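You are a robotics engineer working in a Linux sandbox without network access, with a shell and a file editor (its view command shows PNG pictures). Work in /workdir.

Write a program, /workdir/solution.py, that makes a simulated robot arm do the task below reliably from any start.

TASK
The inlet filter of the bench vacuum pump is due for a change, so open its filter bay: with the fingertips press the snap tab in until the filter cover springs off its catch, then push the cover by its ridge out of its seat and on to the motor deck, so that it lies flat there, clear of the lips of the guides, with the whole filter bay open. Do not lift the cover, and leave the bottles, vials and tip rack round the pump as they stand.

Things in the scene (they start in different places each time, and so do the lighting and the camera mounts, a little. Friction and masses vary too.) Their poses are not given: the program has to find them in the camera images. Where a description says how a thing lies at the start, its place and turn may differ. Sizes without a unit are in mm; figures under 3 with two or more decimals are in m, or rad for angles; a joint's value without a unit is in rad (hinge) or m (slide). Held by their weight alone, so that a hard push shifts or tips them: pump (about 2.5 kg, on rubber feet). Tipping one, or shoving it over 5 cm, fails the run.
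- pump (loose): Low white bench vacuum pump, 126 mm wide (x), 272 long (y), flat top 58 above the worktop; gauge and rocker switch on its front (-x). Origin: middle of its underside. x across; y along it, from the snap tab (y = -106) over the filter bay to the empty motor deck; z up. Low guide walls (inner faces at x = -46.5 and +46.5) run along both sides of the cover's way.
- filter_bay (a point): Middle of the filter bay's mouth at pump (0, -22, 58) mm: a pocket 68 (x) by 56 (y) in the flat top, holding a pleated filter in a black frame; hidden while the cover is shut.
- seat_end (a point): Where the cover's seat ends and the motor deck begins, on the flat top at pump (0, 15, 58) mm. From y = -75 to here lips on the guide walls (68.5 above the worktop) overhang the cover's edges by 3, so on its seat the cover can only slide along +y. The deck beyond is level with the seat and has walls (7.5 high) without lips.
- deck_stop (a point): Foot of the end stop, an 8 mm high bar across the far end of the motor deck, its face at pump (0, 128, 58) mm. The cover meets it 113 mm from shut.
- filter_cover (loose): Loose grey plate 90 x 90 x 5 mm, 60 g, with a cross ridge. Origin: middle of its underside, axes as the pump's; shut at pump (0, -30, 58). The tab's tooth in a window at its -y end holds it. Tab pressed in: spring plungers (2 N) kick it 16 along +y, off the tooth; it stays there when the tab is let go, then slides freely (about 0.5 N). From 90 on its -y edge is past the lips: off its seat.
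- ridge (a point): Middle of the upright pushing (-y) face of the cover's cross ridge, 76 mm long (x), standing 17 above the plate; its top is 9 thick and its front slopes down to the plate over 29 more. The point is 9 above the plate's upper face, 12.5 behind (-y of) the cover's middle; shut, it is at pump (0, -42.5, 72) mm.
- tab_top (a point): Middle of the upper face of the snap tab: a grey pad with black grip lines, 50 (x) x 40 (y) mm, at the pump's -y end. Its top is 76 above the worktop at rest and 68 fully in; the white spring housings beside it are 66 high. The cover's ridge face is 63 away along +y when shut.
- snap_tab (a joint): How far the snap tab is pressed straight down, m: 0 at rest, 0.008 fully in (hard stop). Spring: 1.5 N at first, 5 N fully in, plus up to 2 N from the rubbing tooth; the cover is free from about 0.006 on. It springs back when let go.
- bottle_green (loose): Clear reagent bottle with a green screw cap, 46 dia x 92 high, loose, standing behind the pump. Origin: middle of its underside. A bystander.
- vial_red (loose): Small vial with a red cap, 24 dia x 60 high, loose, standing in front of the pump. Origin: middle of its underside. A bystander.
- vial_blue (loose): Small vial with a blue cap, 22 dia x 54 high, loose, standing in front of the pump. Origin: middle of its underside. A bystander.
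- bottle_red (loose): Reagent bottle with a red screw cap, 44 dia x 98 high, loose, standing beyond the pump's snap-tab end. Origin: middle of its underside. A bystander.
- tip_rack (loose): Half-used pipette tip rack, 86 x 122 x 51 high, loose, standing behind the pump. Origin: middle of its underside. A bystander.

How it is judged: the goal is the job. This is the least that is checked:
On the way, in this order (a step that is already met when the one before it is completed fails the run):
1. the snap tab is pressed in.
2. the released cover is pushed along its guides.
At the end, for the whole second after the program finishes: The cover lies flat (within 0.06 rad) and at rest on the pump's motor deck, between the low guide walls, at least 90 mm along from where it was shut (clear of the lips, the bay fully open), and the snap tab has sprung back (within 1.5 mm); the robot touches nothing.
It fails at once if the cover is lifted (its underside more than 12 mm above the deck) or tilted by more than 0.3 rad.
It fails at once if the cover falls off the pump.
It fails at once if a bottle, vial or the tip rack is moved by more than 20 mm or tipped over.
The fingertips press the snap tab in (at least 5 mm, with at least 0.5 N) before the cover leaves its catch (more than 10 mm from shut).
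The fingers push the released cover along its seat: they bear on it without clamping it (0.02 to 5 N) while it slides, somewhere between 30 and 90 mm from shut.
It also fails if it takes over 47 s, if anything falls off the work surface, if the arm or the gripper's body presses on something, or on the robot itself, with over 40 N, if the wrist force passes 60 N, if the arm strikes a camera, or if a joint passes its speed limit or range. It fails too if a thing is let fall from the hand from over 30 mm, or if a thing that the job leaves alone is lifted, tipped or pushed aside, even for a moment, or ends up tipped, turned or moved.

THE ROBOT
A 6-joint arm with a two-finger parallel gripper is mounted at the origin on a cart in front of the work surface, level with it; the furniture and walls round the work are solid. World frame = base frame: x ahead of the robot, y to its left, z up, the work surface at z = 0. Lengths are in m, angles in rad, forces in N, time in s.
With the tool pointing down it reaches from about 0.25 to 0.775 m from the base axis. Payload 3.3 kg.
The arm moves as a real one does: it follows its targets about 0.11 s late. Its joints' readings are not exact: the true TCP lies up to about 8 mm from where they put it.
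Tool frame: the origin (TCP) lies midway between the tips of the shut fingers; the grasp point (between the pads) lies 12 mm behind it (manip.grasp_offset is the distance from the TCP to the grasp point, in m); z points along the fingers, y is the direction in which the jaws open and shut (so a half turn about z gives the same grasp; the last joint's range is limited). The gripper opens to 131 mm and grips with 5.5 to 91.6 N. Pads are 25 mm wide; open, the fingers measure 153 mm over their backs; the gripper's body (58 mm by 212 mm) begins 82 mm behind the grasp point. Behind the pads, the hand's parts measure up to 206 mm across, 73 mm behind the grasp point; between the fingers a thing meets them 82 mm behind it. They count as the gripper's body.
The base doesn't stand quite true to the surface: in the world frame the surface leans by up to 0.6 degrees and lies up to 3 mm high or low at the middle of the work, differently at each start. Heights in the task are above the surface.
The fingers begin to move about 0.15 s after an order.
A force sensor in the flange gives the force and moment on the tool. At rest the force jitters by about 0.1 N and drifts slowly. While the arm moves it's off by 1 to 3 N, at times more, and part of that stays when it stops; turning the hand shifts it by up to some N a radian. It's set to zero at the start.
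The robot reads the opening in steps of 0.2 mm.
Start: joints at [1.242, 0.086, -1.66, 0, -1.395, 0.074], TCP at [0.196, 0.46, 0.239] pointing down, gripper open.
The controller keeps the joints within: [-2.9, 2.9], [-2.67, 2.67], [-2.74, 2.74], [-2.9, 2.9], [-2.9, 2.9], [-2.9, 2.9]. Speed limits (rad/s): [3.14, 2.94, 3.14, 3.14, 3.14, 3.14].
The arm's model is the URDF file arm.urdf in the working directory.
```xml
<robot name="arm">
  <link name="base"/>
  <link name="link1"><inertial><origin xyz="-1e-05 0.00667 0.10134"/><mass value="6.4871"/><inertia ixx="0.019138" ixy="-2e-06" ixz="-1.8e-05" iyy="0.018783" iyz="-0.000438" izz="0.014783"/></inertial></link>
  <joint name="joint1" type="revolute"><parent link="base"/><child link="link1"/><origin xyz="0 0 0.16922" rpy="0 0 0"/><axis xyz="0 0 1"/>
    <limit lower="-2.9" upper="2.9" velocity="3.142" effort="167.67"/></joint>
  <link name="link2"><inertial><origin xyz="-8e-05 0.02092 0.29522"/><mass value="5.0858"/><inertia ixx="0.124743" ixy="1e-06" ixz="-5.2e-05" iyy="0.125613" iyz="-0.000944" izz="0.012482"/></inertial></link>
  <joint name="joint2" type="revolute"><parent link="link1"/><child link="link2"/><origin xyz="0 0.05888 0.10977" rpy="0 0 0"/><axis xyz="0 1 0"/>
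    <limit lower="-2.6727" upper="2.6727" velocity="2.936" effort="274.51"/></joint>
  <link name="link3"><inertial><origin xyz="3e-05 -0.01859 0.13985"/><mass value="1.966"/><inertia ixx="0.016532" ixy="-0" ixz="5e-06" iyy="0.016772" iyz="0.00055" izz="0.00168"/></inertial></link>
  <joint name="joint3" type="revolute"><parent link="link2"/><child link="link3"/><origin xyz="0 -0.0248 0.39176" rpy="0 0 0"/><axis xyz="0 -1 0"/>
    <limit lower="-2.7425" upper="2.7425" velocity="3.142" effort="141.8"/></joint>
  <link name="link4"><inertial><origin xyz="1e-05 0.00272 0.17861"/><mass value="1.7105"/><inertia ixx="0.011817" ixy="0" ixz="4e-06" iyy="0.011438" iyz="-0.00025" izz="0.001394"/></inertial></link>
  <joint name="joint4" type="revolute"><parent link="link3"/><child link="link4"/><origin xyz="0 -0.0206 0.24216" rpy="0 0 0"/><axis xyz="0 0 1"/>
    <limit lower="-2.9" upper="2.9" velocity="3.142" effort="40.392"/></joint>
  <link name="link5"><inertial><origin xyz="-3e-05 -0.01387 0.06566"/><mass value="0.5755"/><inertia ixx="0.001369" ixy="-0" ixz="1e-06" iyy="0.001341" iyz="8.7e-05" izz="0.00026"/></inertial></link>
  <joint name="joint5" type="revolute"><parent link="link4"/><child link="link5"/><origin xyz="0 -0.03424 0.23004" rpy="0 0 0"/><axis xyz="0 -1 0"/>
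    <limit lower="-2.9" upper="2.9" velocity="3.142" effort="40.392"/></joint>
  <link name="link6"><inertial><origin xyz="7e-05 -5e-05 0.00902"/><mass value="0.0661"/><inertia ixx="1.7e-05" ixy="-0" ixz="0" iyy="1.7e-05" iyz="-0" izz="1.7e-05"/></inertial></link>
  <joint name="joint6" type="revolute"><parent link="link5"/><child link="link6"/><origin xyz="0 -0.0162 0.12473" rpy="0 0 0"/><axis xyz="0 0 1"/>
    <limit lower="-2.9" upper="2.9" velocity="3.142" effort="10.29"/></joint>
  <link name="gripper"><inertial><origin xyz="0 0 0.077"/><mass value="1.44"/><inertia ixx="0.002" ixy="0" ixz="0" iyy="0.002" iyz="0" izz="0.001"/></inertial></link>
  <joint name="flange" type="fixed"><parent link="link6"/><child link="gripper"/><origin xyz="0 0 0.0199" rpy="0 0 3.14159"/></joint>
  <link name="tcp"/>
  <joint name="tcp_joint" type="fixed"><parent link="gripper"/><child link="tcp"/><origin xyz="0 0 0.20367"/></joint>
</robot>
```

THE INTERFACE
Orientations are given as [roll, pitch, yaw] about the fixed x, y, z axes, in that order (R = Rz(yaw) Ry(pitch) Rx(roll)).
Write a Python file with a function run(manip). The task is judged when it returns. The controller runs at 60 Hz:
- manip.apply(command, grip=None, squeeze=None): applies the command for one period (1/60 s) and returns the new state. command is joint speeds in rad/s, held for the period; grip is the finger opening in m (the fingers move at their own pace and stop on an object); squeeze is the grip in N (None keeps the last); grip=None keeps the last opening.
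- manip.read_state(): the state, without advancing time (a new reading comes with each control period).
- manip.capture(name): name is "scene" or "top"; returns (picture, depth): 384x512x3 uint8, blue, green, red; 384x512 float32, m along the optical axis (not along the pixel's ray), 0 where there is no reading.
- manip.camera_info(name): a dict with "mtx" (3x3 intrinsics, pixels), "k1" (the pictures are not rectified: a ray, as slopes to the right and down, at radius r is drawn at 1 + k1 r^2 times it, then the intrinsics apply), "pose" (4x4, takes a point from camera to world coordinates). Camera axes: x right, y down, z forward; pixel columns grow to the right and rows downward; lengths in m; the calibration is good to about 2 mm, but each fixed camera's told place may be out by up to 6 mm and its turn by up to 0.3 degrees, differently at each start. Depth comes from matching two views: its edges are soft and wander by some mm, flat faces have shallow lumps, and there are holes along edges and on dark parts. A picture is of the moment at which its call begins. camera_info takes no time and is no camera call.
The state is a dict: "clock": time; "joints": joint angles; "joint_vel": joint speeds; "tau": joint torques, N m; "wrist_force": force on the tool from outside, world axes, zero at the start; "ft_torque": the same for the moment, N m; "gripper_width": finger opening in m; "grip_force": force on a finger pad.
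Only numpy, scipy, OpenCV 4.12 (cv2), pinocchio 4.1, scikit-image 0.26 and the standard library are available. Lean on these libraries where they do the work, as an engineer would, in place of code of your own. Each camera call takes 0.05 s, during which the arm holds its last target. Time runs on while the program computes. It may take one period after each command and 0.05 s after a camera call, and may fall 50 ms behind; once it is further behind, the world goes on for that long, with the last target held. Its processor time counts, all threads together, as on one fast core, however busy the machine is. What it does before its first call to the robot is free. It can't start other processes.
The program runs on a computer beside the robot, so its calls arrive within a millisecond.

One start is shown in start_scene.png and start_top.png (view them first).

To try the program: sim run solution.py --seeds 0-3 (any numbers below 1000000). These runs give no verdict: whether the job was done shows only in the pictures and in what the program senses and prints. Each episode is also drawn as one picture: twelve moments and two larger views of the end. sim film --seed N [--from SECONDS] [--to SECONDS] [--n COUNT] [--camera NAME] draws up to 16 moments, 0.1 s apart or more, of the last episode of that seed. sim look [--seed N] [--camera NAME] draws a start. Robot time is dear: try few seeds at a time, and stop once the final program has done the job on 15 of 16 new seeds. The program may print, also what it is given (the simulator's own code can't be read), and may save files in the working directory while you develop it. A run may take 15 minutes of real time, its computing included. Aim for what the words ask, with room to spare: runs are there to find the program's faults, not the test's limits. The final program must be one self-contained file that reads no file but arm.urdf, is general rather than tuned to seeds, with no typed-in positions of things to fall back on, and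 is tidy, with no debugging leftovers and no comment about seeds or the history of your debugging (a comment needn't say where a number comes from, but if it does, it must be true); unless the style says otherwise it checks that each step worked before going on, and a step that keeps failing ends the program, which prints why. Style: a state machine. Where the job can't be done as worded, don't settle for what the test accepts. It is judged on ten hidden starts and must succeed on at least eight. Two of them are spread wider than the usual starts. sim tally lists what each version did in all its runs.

View /workdir/start_scene.png

View /workdir/start_top.png

```bash
cd /workdir; ls -la; cat arm.urdf | head -50; sim --help; nproc
```

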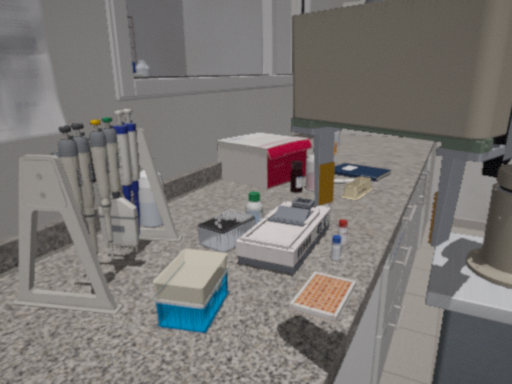

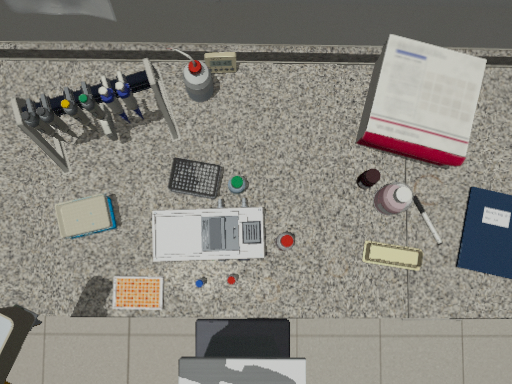

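```text
total 644
drwxr-xr-x  3 agent agent   4096 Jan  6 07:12 .
drwxr-xr-x 23 root  root    4096 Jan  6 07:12 ..
-rw-r--r--  1 agent agent   3051 Jan  1  1970 arm.urdf
drwxr-xr-x  2 agent agent   4096 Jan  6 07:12 pics
-rw-r--r--  1 agent agent 283213 Jan  1  1970 start_scene.png
-rw-r--r--  1 agent agent 355716 Jan  1  1970 start_top.png
<robot name="arm">
  <link name="base"/>
  <link name="link1"><inertial><origin xyz="-1e-05 0.00667 0.10134"/><mass value="6.4871"/><inertia ixx="0.019138" ixy="-2e-06" ixz="-1.8e-05" iyy="0.018783" iyz="-0.000438" izz="0.014783"/></inertial></link>
  <joint name="joint1" type="revolute"><parent link="base"/><child link="link1"/><origin xyz="0 0 0.16922" rpy="0 0 0"/><axis xyz="0 0 1"/>
    <limit lower="-2.9" upper="2.9" velocity="3.142" effort="167.67"/></joint>
  <link name="link2"><inertial><origin xyz="-8e-05 0.02092 0.29522"/><mass value="5.0858"/><inertia ixx="0.124743" ixy="1e-06" ixz="-5.2e-05" iyy="0.125613" iyz="-0.000944" izz="0.012482"/></inertial></link>
  <joint name="joint2" type="revolute"><parent link="link1"/><child link="link2"/><origin xyz="0 0.05888 0.10977" rpy="0 0 0"/><axis xyz="0 1 0"/>
    <limit lower="-2.6727" upper="2.6727" velocity="2.936" effort="274.51"/></joint>
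  <link name="link3"><inertial><origin xyz="3e-05 -0.01859 0.13985"/><mass value="1.966"/><inertia ixx="0.016532" ixy="-0" ixz="5e-06" iyy="0.016772" iyz="0.00055" izz="0.00168"/></inertial></link>
  <joint name="joint3" type="revolute"><parent link="link2"/><child link="link3"/><origin xyz="0 -0.0248 0.39176" rpy="0 0 0"/><axis xyz="0 -1 0"/>
    <limit lower="-2.7425" upper="2.7425" velocity="3.142" effort="141.8"/></joint>
  <link name="link4"><inertial><origin xyz="1e-05 0.00272 0.17861"/><mass value="1.7105"/><inertia ixx="0.011817" ixy="0" ixz="4e-06" iyy="0.011438" iyz="-0.00025" izz="0.001394"/></inertial></link>
  <joint name="joint4" type="revolute"><parent link="link3"/><child link="link4"/><origin xyz="0 -0.0206 0.24216" rpy="0 0 0"/><axis xyz="0 0 1"/>
    <limit lower="-2.9" upper="2.9" velocity="3.142" effort="40.392"/></joint>
  <link name="link5"><inertial><origin xyz="-3e-05 -0.01387 0.06566"/><mass value="0.5755"/><inertia ixx="0.001369" ixy="-0" ixz="1e-06" iyy="0.001341" iyz="8.7e-05" izz="0.00026"/></inertial></link>
  <joint name="joint5" type="revolute"><parent link="link4"/><child link="link5"/><origin xyz="0 -0.03424 0.23004" rpy="0 0 0"/><axis xyz="0 -1 0"/>
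    <limit lower="-2.9" upper="2.9" velocity="3.142" effort="40.392"/></joint>
  <link name="link6"><inertial><origin xyz="7e-05 -5e-05 0.00902"/><mass value="0.0661"/><inertia ixx="1.7e-05" ixy="-0" ixz="0" iyy="1.7e-05" iyz="-0" izz="1.7e-05"/></inertial></link>
  <joint name="joint6" type="revolute"><parent link="link5"/><child link="link6"/><origin xyz="0 -0.0162 0.12473" rpy="0 0 0"/><axis xyz="0 0 1"/>
    <limit lower="-2.9" upper="2.9" velocity="3.142" effort="10.29"/></joint>
  <link name="gripper"><inertial><origin xyz="0 0 0.077"/><mass value="1.44"/><inertia ixx="0.002" ixy="0" ixz="0" iyy="0.002" iyz="0" izz="0.001"/></inertial></link>
  <joint name="flange" type="fixed"><parent link="link6"/><child link="gripper"/><origin xyz="0 0 0.0199" rpy="0 0 3.14159"/></joint>
  <link name="tcp"/>
  <joint name="tcp_joint" type="fixed"><parent link="gripper"/><child link="tcp"/><origin xyz="0 0 0.20367"/></joint>
</robot>usage: sim [-h] {run,look,film,tally} ...

positional arguments:
  {run,look,film,tally}

options:
  -h, --help            show this help message and exit
4
```

```bash
cd /workdir; sim run --help; sim look --help; sim film --help; ls pics; mkdir -p dev; cat > dev/grab.py <<'E'
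import numpy as np, pickle, time, os
def run(manip):
    d={}
    for n in ("top","scene"):
        d[n]=[manip.capture(n) for _ in range(3)]
        d[n+"_info"]=manip.camera_info(n)
    d["state"]=manip.read_state()
    print(d["top_info"],d["scene_info"],d["state"],manip.grasp_offset, dir(manip))
    k=len([f for f in os.listdir("/workdir/dev") if f.endswith(".pkl")])
    pickle.dump(d,open(f"/workdir/dev/cap_{os.getpid()}_{time.time():.3f}.pkl","wb"))
E
sim run dev/grab.py --seeds 0-1; ls dev pics
```

```text
usage: sim run [-h] [--seeds SEEDS] [--film] program

positional arguments:
  program

options:
  -h, --help     show this help message and exit
  --seeds SEEDS
  --film
usage: sim look [-h] [--seed SEED] [--camera CAMERA]

options:
  -h, --help       show this help message and exit
  --seed SEED
  --camera CAMERA
usage: sim film [-h] [--seed SEED] [--from START] [--to STOP] [--n N]
                [--camera CAMERA]

options:
  -h, --help       show this help message and exit
  --seed SEED
  --from START
  --to STOP
  --n N
  --camera CAMERA
seed 0: ran (1.6 s)
  peaks (forces smoothed over 0.04 s; joint_speed as a share of its limit): {'wrist_N': 0.02, 'joint_speed': 0.0}
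  printed:
    {'mtx': array([[549.52963376,   0.        , 253.67457818],
           [  0.        , 549.52963376, 203.24577556],
           [  0.        ,   0.        ,   1.        ]]), 'k1': -0.025372732696821484, 'pose': array([[ 2.65143919e-03, -9.92811073e-01,  1.19662620e-01,
             3.88996783e-01],
           [-9.99989897e-01, -2.19802188e-03,  3.92095662e-03,
             3.90123201e-05],
           [-3.62974809e-03, -1.19671807e-01, -9.92806871e-01,
             1.38299257e+00],
           [ 0.00000000e+00,  0.00000000e+00,  0.00000000e+00,
             1.00000000e+00]])} {'mtx': array([[383.30138612,   0.        , 265.46346661],
           [  0.        , 383.30138612, 192.36835942],
           [  0.        ,   0.        ,   1.        ]]), 'k1': -0.01980302899317427, 'pose': array([[-0.92095306, -0.09481024,  0.37796359,  0.14377505],
           [-0.38882357,  0.28761403, -0.87526819,  0.82989403],
           [-0.02572324, -0.95304207, -0.30174348,  0.36803617],
           [ 0.        ,  0.        ,  0.        ,  1.        ]])} {'clock': 0.3, 'joints': array([ 1.24200247e+00,  8.64992205e-02, -1.66079161e+00,  1.12233696e-04,
           -1.39519809e+00,  7.40002587e-02]), 'joint_vel': array([ 2.07044743e-04,  9.87056480e-04, -4.10285085e-04,  7.00052860e-04,
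           -1.29605539e-05, -7.72581572e-04]), 'tau': array([ -0.03831369, -22.45938166,  19.07014577,  -1.00500467,
            -0.03838127,  -0.05138735]), 'wrist_force': array([-0.1186864 ,  0.01218523, -0.07456329]), 'ft_torque': array([-0.00348478,  0.00052081,  0.00535446]), 'grip_force': 0.0, 'gripper_width': 0.131208} 0.0115 ['Unreachable', '__class__', '__delattr__', '__dict__', '__dir__', '__doc__', '__eq__', '__format__', '__ge__', '__getattribute__', '__getstate__', '__gt__', '__hash__', '__init__', '__init_subclass__', '__le__', '__lt__', '__module__', '__ne__', '__new__', '__reduce__', '__reduce_ex__', '__repr__', '__setattr__', '__sizeof__', '__str__', '__subclasshook__', '__weakref__', 'apply', 'camera_info', 'capture', 'grasp_offset', 'read_state']
seed 1: ran (1.6 s)
  peaks (forces smoothed over 0.04 s; joint_speed as a share of its limit): {'wrist_N': 0.03, 'joint_speed': 0.0}
  printed:
    {'mtx': array([[549.52963376,   0.        , 253.67457818],
           [  0.        , 549.52963376, 203.24577556],
           [  0.        ,   0.        ,   1.        ]]), 'k1': -0.025372732696821484, 'pose': array([[-0.01919102, -0.99601364,  0.08711223,  0.399929  ],
           [-0.99980071,  0.01863849, -0.00715179, -0.00220046],
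           [ 0.00549964, -0.08723212, -0.99617283,  1.37676821],
           [ 0.        ,  0.        ,  0.        ,  1.        ]])} {'mtx': array([[383.30138612,   0.        , 265.46346661],
           [  0.        , 383.30138612, 192.36835942],
           [  0.        ,   0.        ,   1.        ]]), 'k1': -0.01980302899317427, 'pose': array([[-0.90529359, -0.13401591,  0.40309212,  0.16290068],
           [-0.42477206,  0.27779265, -0.86162633,  0.8505136 ],
           [ 0.00349561, -0.95124707, -0.30841012,  0.36577569],
           [ 0.        ,  0.        ,  0.        ,  1.        ]])} {'clock': 0.3, 'joints': array([ 1.24200322e+00,  8.64909693e-02, -1.66078847e+00,  1.21233433e-04,
           -1.39519979e+00,  7.40015524e-02]), 'joint_vel': array([ 0.00047216, -0.00015273, -0.00081601, -0.00026188,  0.00029145,
           -0.00033438]), 'tau': array([ -0.18523147, -30.12929217,  19.07870279,  -0.92289621,
             0.03379256,  -0.05865333]), 'wrist_force': array([-0.16781104, -0.14572793, -0.02105767]), 'ft_torque': array([-0.00246433, -0.00725357, -0.00853857]), 'grip_force': 0.0, 'gripper_width': 0.131208} 0.0115 ['Unreachable', '__class__', '__delattr__', '__dict__', '__dir__', '__doc__', '__eq__', '__format__', '__ge__', '__getattribute__', '__getstate__', '__gt__', '__hash__', '__init__', '__init_subclass__', '__le__', '__lt__', '__module__', '__ne__', '__new__', '__reduce__', '__reduce_ex__', '__repr__', '__setattr__', '__sizeof__', '__str__', '__subclasshook__', '__weakref__', 'apply', 'camera_info', 'capture', 'grasp_offset', 'read_state']
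2 run
dev:
cap_904_1799219552.912.pkl
cap_905_1799219552.899.pkl
grab.py

pics:
```

```bash
cd /workdir; sim run dev/grab.py --seeds 2-9 | grep seed; sim look --seed 3; sim look --seed 3 --camera top; ls pics; cat > dev/view.py <<'E'
import pickle,glob,cv2,numpy as np
fs=sorted(glob.glob('/workdir/dev/cap_*.pkl'))
T=[];S=[]
for f in fs:
    d=pickle.load(open(f,'rb')); T.append(d['top'][0][0]); S.append(d['scene'][0][0])
T=T[:9];S=S[:9]
cv2.imwrite('/workdir/dev/tops.png',np.vstack([np.hstack(T[i:i+3]) for i in (0,3,6)]))
cv2.imwrite('/workdir/dev/scenes.png',np.vstack([np.hstack(S[i:i+3]) for i in (0,3,6)]))
E
python3 dev/view.py
```

View /workdir/dev/tops.png

View /workdir/dev/scenes.png

```text
seed 2: ran (1.6 s)
seed 3: ran (1.6 s)
seed 4: ran (1.6 s)
seed 5: ran (1.6 s)
seed 6: ran (1.6 s)
seed 7: ran (1.6 s)
seed 8: ran (1.6 s)
seed 9: ran (1.6 s)
picture: /workdir/pics/look_1.png
picture: /workdir/pics/look_2.png
look_1.png
look_2.png
```

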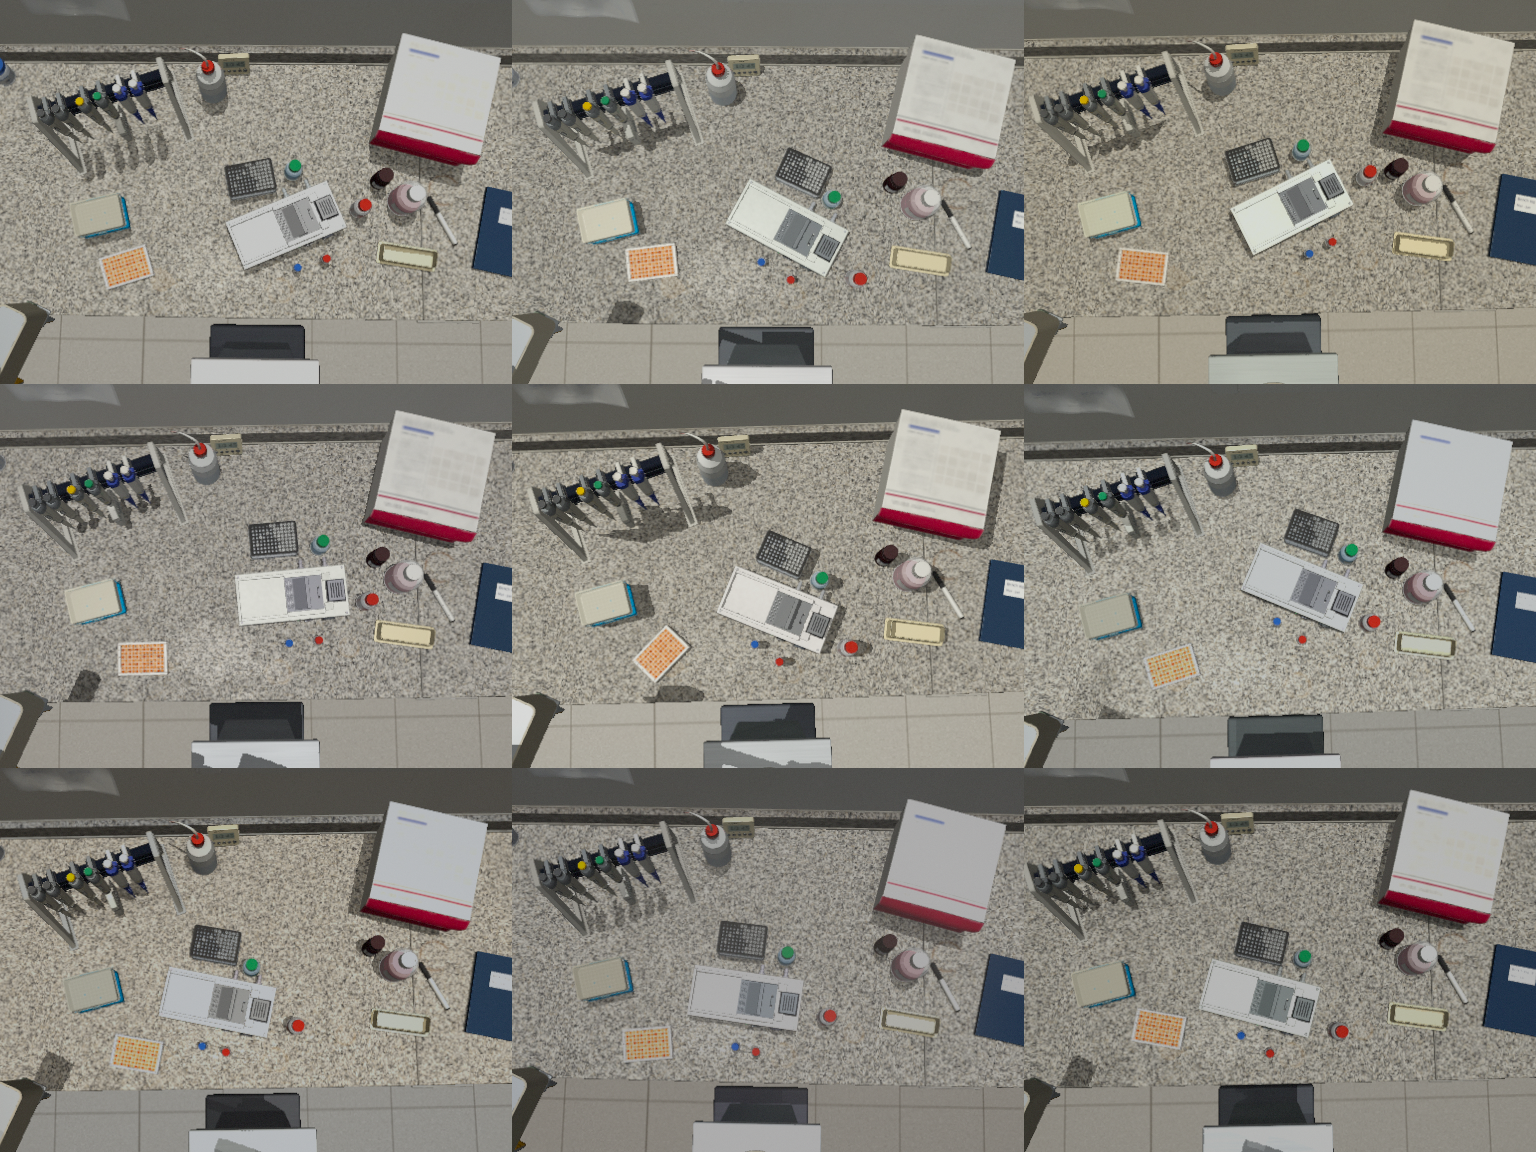

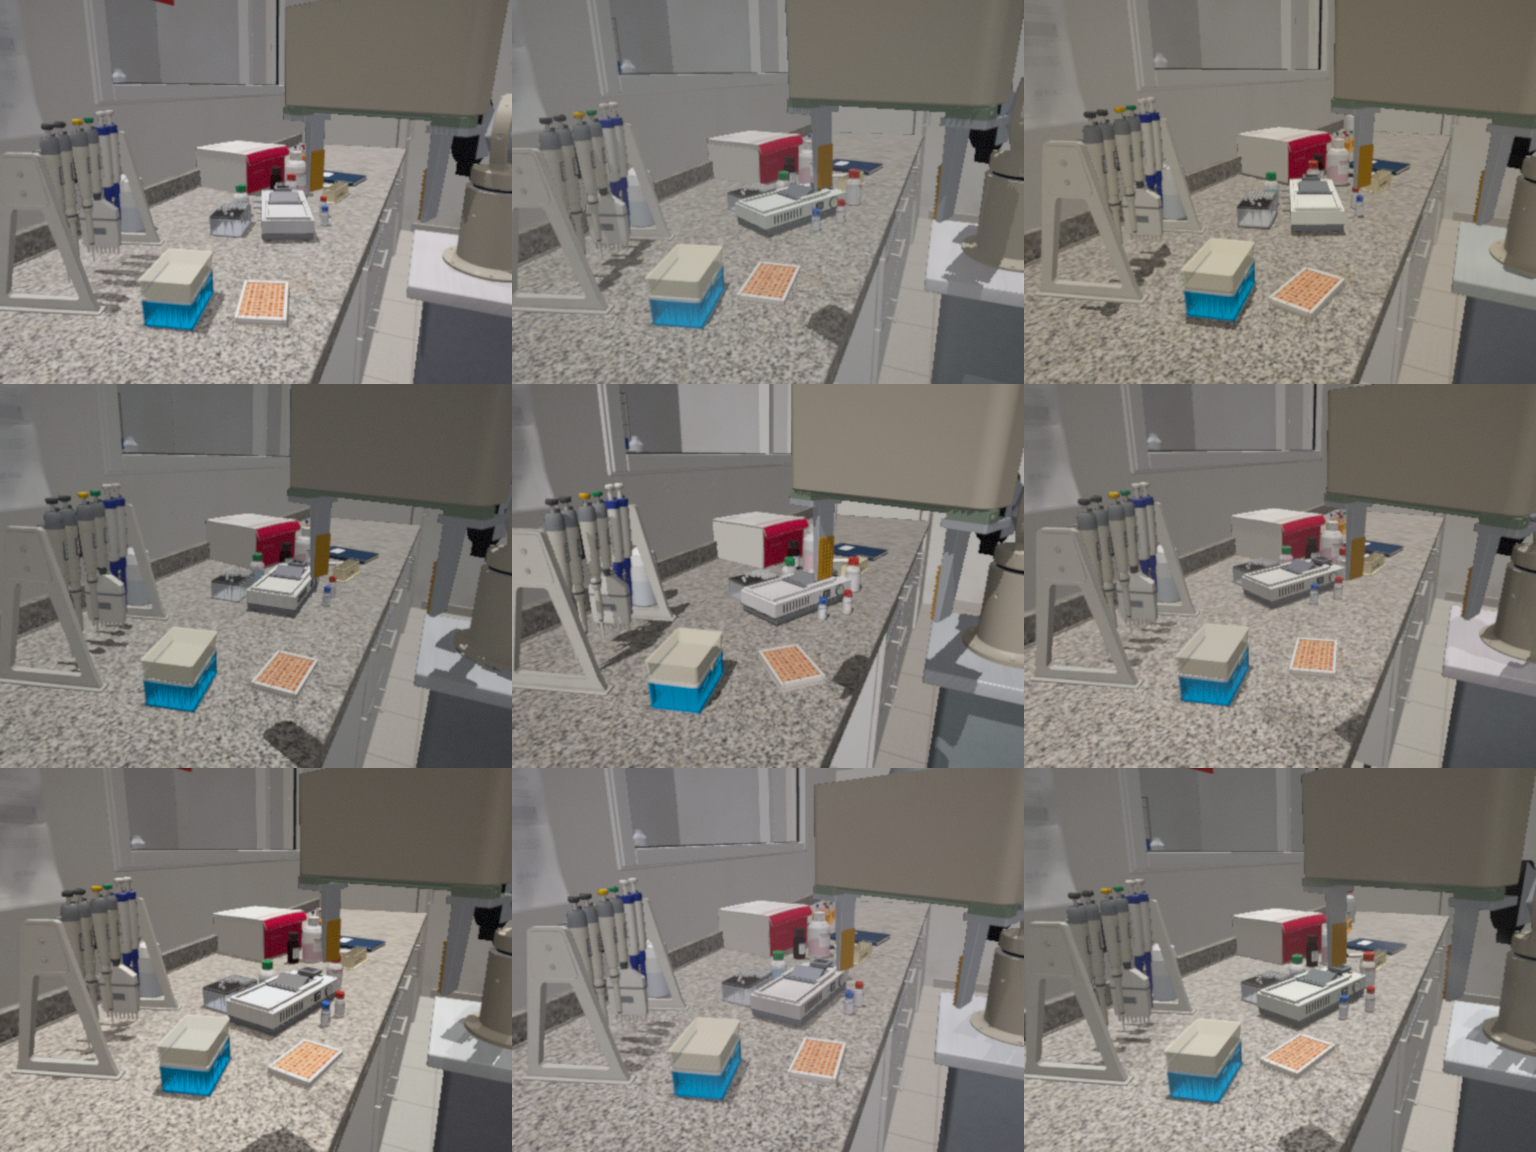

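```bash
cd /workdir; cat > dev/v2.py <<'E'
import pickle,glob,cv2,numpy as np
fs=sorted(glob.glob('/workdir/dev/cap_*.pkl'))
def cloud(dep,info):
    K=info['mtx'];v,u=np.mgrid[:384,:512]
    x=(u-K[0,2])/K[0,0];y=(v-K[1,2])/K[1,1];a,b=x.copy(),y.copy()
    for _ in range(5):
        s=1+info['k1']*(a*a+b*b);a=x/s;b=y/s
    P=np.stack([a*dep,b*dep,dep],-1);T=info['pose'];return P@T[:3,:3].T+T[:3,3]
rows=[]
for i in (0,3,4):
    d=pickle.load(open(fs[i],'rb'));im,dep=d['top'][0]
    P=cloud(dep,d['top_info']);z=P[...,2]
    zc=cv2.applyColorMap(np.clip((z+.01)/.11*255,0,255).astype(np.uint8),cv2.COLORMAP_TURBO);zc[dep==0]=0
    c=lambda a:cv2.resize(a[150:280,200:390],None,fx=4,fy=4,interpolation=cv2.INTER_CUBIC)
    rows.append(np.hstack([c(im),c(zc)]))
    print(np.std((d['top'][0][1]-d['top'][1][1])[200:230,260:280]), np.std((d['top'][0][0].astype(float)-d['top'][1][0])[200:230,260:280]))
cv2.imwrite('dev/z.png',np.vstack(rows))
E
python3 dev/v2.py
```

View /workdir/dev/z.png

View /workdir/pics/look_1.png

```text
0.23617056 1.0375874200861284
0.13458486 0.8116581108378631
0.17526133 1.2799468304929267
```

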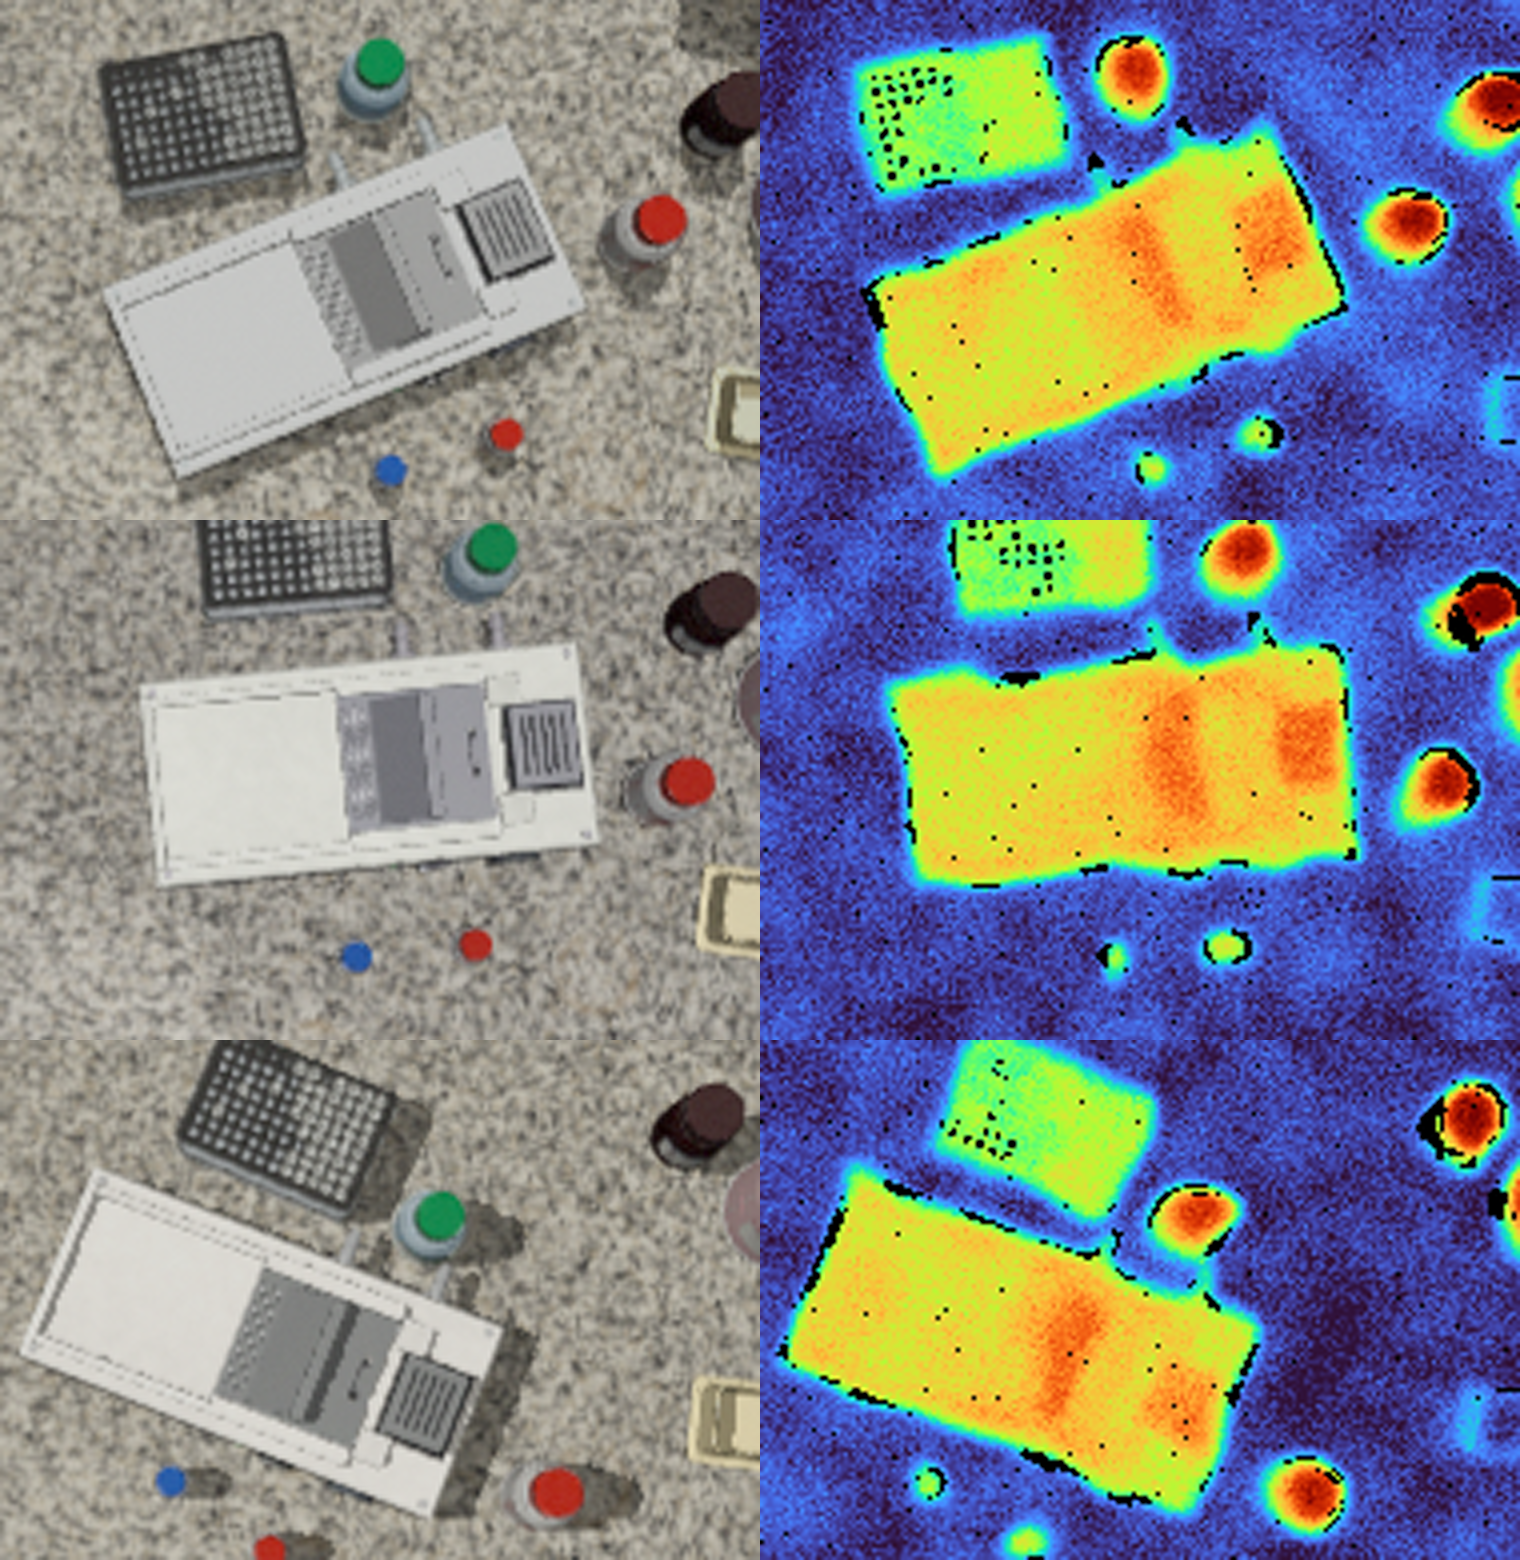

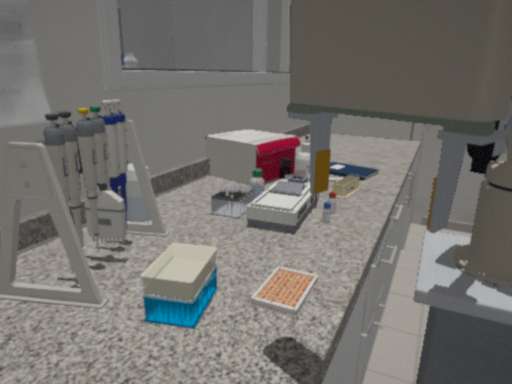

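```bash
cd /workdir; cat > solution.py <<'E'
"""Open the filter bay of the bench vacuum pump: press the snap tab, then push the cover on to the deck.

The job is a state machine (see Job). The top camera finds the pump and measures how far the
cover has slid; the tab's hard stop gives the fingertips' true height by touch; and a first,
short push shows how far arm and camera disagree, so that the last one ends just short of the stop.
"""
import os
from enum import Enum, auto

import cv2
import numpy as np
import pinocchio as pin
from scipy import ndimage, optimize

# The pump, in its own frame (m).
PUMP_HALF_X, PUMP_HALF_Y, DECK_Z = 0.063, 0.136, 0.058
TAB_Y, TAB_HALF_X, TAB_HALF_Y, TAB_UP_Z, TAB_IN_Z = -0.106, 0.025, 0.020, 0.076, 0.068
COVER_Y, COVER_HALF, COVER_Z, LIP_X = -0.030, 0.045, 0.063, 0.0435
RIDGE_Y = -0.0425
STOP_TRAVEL = 0.113


class StepFailed(Exception):
    """A step did not have the effect it should have had."""


def transform(pose, points):
    return np.asarray(points) @ pose[:3, :3].T + pose[:3, 3]


def planar_pose(x, y, yaw):
    return pin.SE3(pin.rpy.rpyToMatrix(0.0, 0.0, yaw), np.array([x, y, 0.0])).homogeneous


# ---------------------------------------------------------------- seeing

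class View:
    """A few frames of the top camera, merged, with the camera's geometry."""

    FRAMES = 3

    def __init__(self, manip):
        info = manip.camera_info("top")
        self.mtx, self.pose = np.asarray(info["mtx"]), np.asarray(info["pose"])
        self.dist = np.array([info["k1"], 0.0, 0.0, 0.0])
        pictures, depths = zip(*(manip.capture("top") for _ in range(self.FRAMES)))
        self.grey = np.mean(pictures, axis=(0, 3))
        readings = np.count_nonzero(depths, axis=0)
        depth = np.sum(depths, axis=0) / np.maximum(readings, 1)
        nearest = ndimage.distance_transform_edt(readings == 0, return_distances=False, return_indices=True)
        self.depth = depth[tuple(nearest)]

    def cloud(self):
        """The world point seen at each pixel."""
        rows, cols = np.indices(self.depth.shape)
        pixels = np.stack([cols, rows], -1).reshape(-1, 1, 2).astype(np.float32)
        slopes = cv2.undistortPoints(pixels, self.mtx, self.dist).reshape(*self.depth.shape, 2)
        return transform(self.pose, np.dstack([slopes, np.ones_like(self.depth)]) * self.depth[..., None])

    def sample(self, image, frame, points):
        """The values of an image of this camera at points given in a frame."""
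        seen = transform(np.linalg.inv(self.pose) @ frame, points)
        slopes = seen[..., :2] / seen[..., 2:]
        slopes *= 1 + self.dist[0] * np.sum(slopes ** 2, -1, keepdims=True)
        pixels = slopes @ self.mtx[:2, :2].T + self.mtx[:2, 2]
        return ndimage.map_coordinates(image, [pixels[..., 1], pixels[..., 0]], order=1, mode="nearest")
E
cat > dev/p1.py <<'E'
import sys;sys.path.insert(0,'/workdir')
import pickle,glob,cv2,numpy as np,time
from solution import *
class M:
    def __init__(s,d): s.d=d;s.i=0
    def camera_info(s,n): return s.d[n+'_info']
    def capture(s,n): s.i+=1;return s.d[n][s.i%3]
if __name__=='__main__':
  for f in sorted(glob.glob('/workdir/dev/cap_*.pkl')):
    v=View(M(pickle.load(open(f,'rb'))));P=v.cloud()
    p=P.reshape(-1,3);m=(p[:,0]>.28)&(p[:,0]<.8)&(abs(p[:,1])<.45)&(abs(p[:,2])<.025);p=p[m]
    A=np.c_[p[:,0]-.5,p[:,1],np.ones(len(p))];k=np.ones(len(p),bool)
    for t in (.01,.006,.005,.005):
        c=np.linalg.lstsq(A[k],p[k,2],rcond=None)[0];k=abs(A@c-p[:,2])<t
    h=P[...,2]-(c[0]*(P[...,0]-.5)+c[1]*P[...,1]+c[2])
    print(np.degrees(c[:2]).round(2),(c[2]*1e3).round(1),np.std((A@c-p[:,2])[k]).round(4),'pink',h[180:215,385:425].max().round(3),'box',np.median(h[70:110,410:450]).round(3))
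  cv2.imwrite('dev/z.png',cv2.resize(cv2.applyColorMap(np.clip((h+.02)/.25*255,0,255).astype(np.uint8),cv2.COLORMAP_TURBO),None,fx=2,fy=2))
E
python3 dev/p1.py
```

View /workdir/dev/z.png

```text
[-0.35 -0.29] -2.5 0.0023 pink 0.151 box 0.147
[-0.09  0.34] 1.3 0.0023 pink 0.151 box 0.146
[-0.62  0.12] 4.4 0.0023 pink 0.154 box 0.147
[ 0.51 -0.07] -1.7 0.0023 pink 0.153 box 0.146
[0.12 0.5 ] -2.3 0.0023 pink 0.152 box 0.148
[-0.43 -0.15] -1.4 0.0023 pink 0.156 box 0.145
[-0.17  0.5 ] -1.0 0.0023 pink 0.154 box 0.146
[-0.26 -0.01] 5.4 0.0023 pink 0.153 box 0.146
[0.57 0.5 ] 4.4 0.0023 pink 0.153 box 0.146
[-0.29 -0.05] 7.5 0.0023 pink 0.152 box 0.146
```

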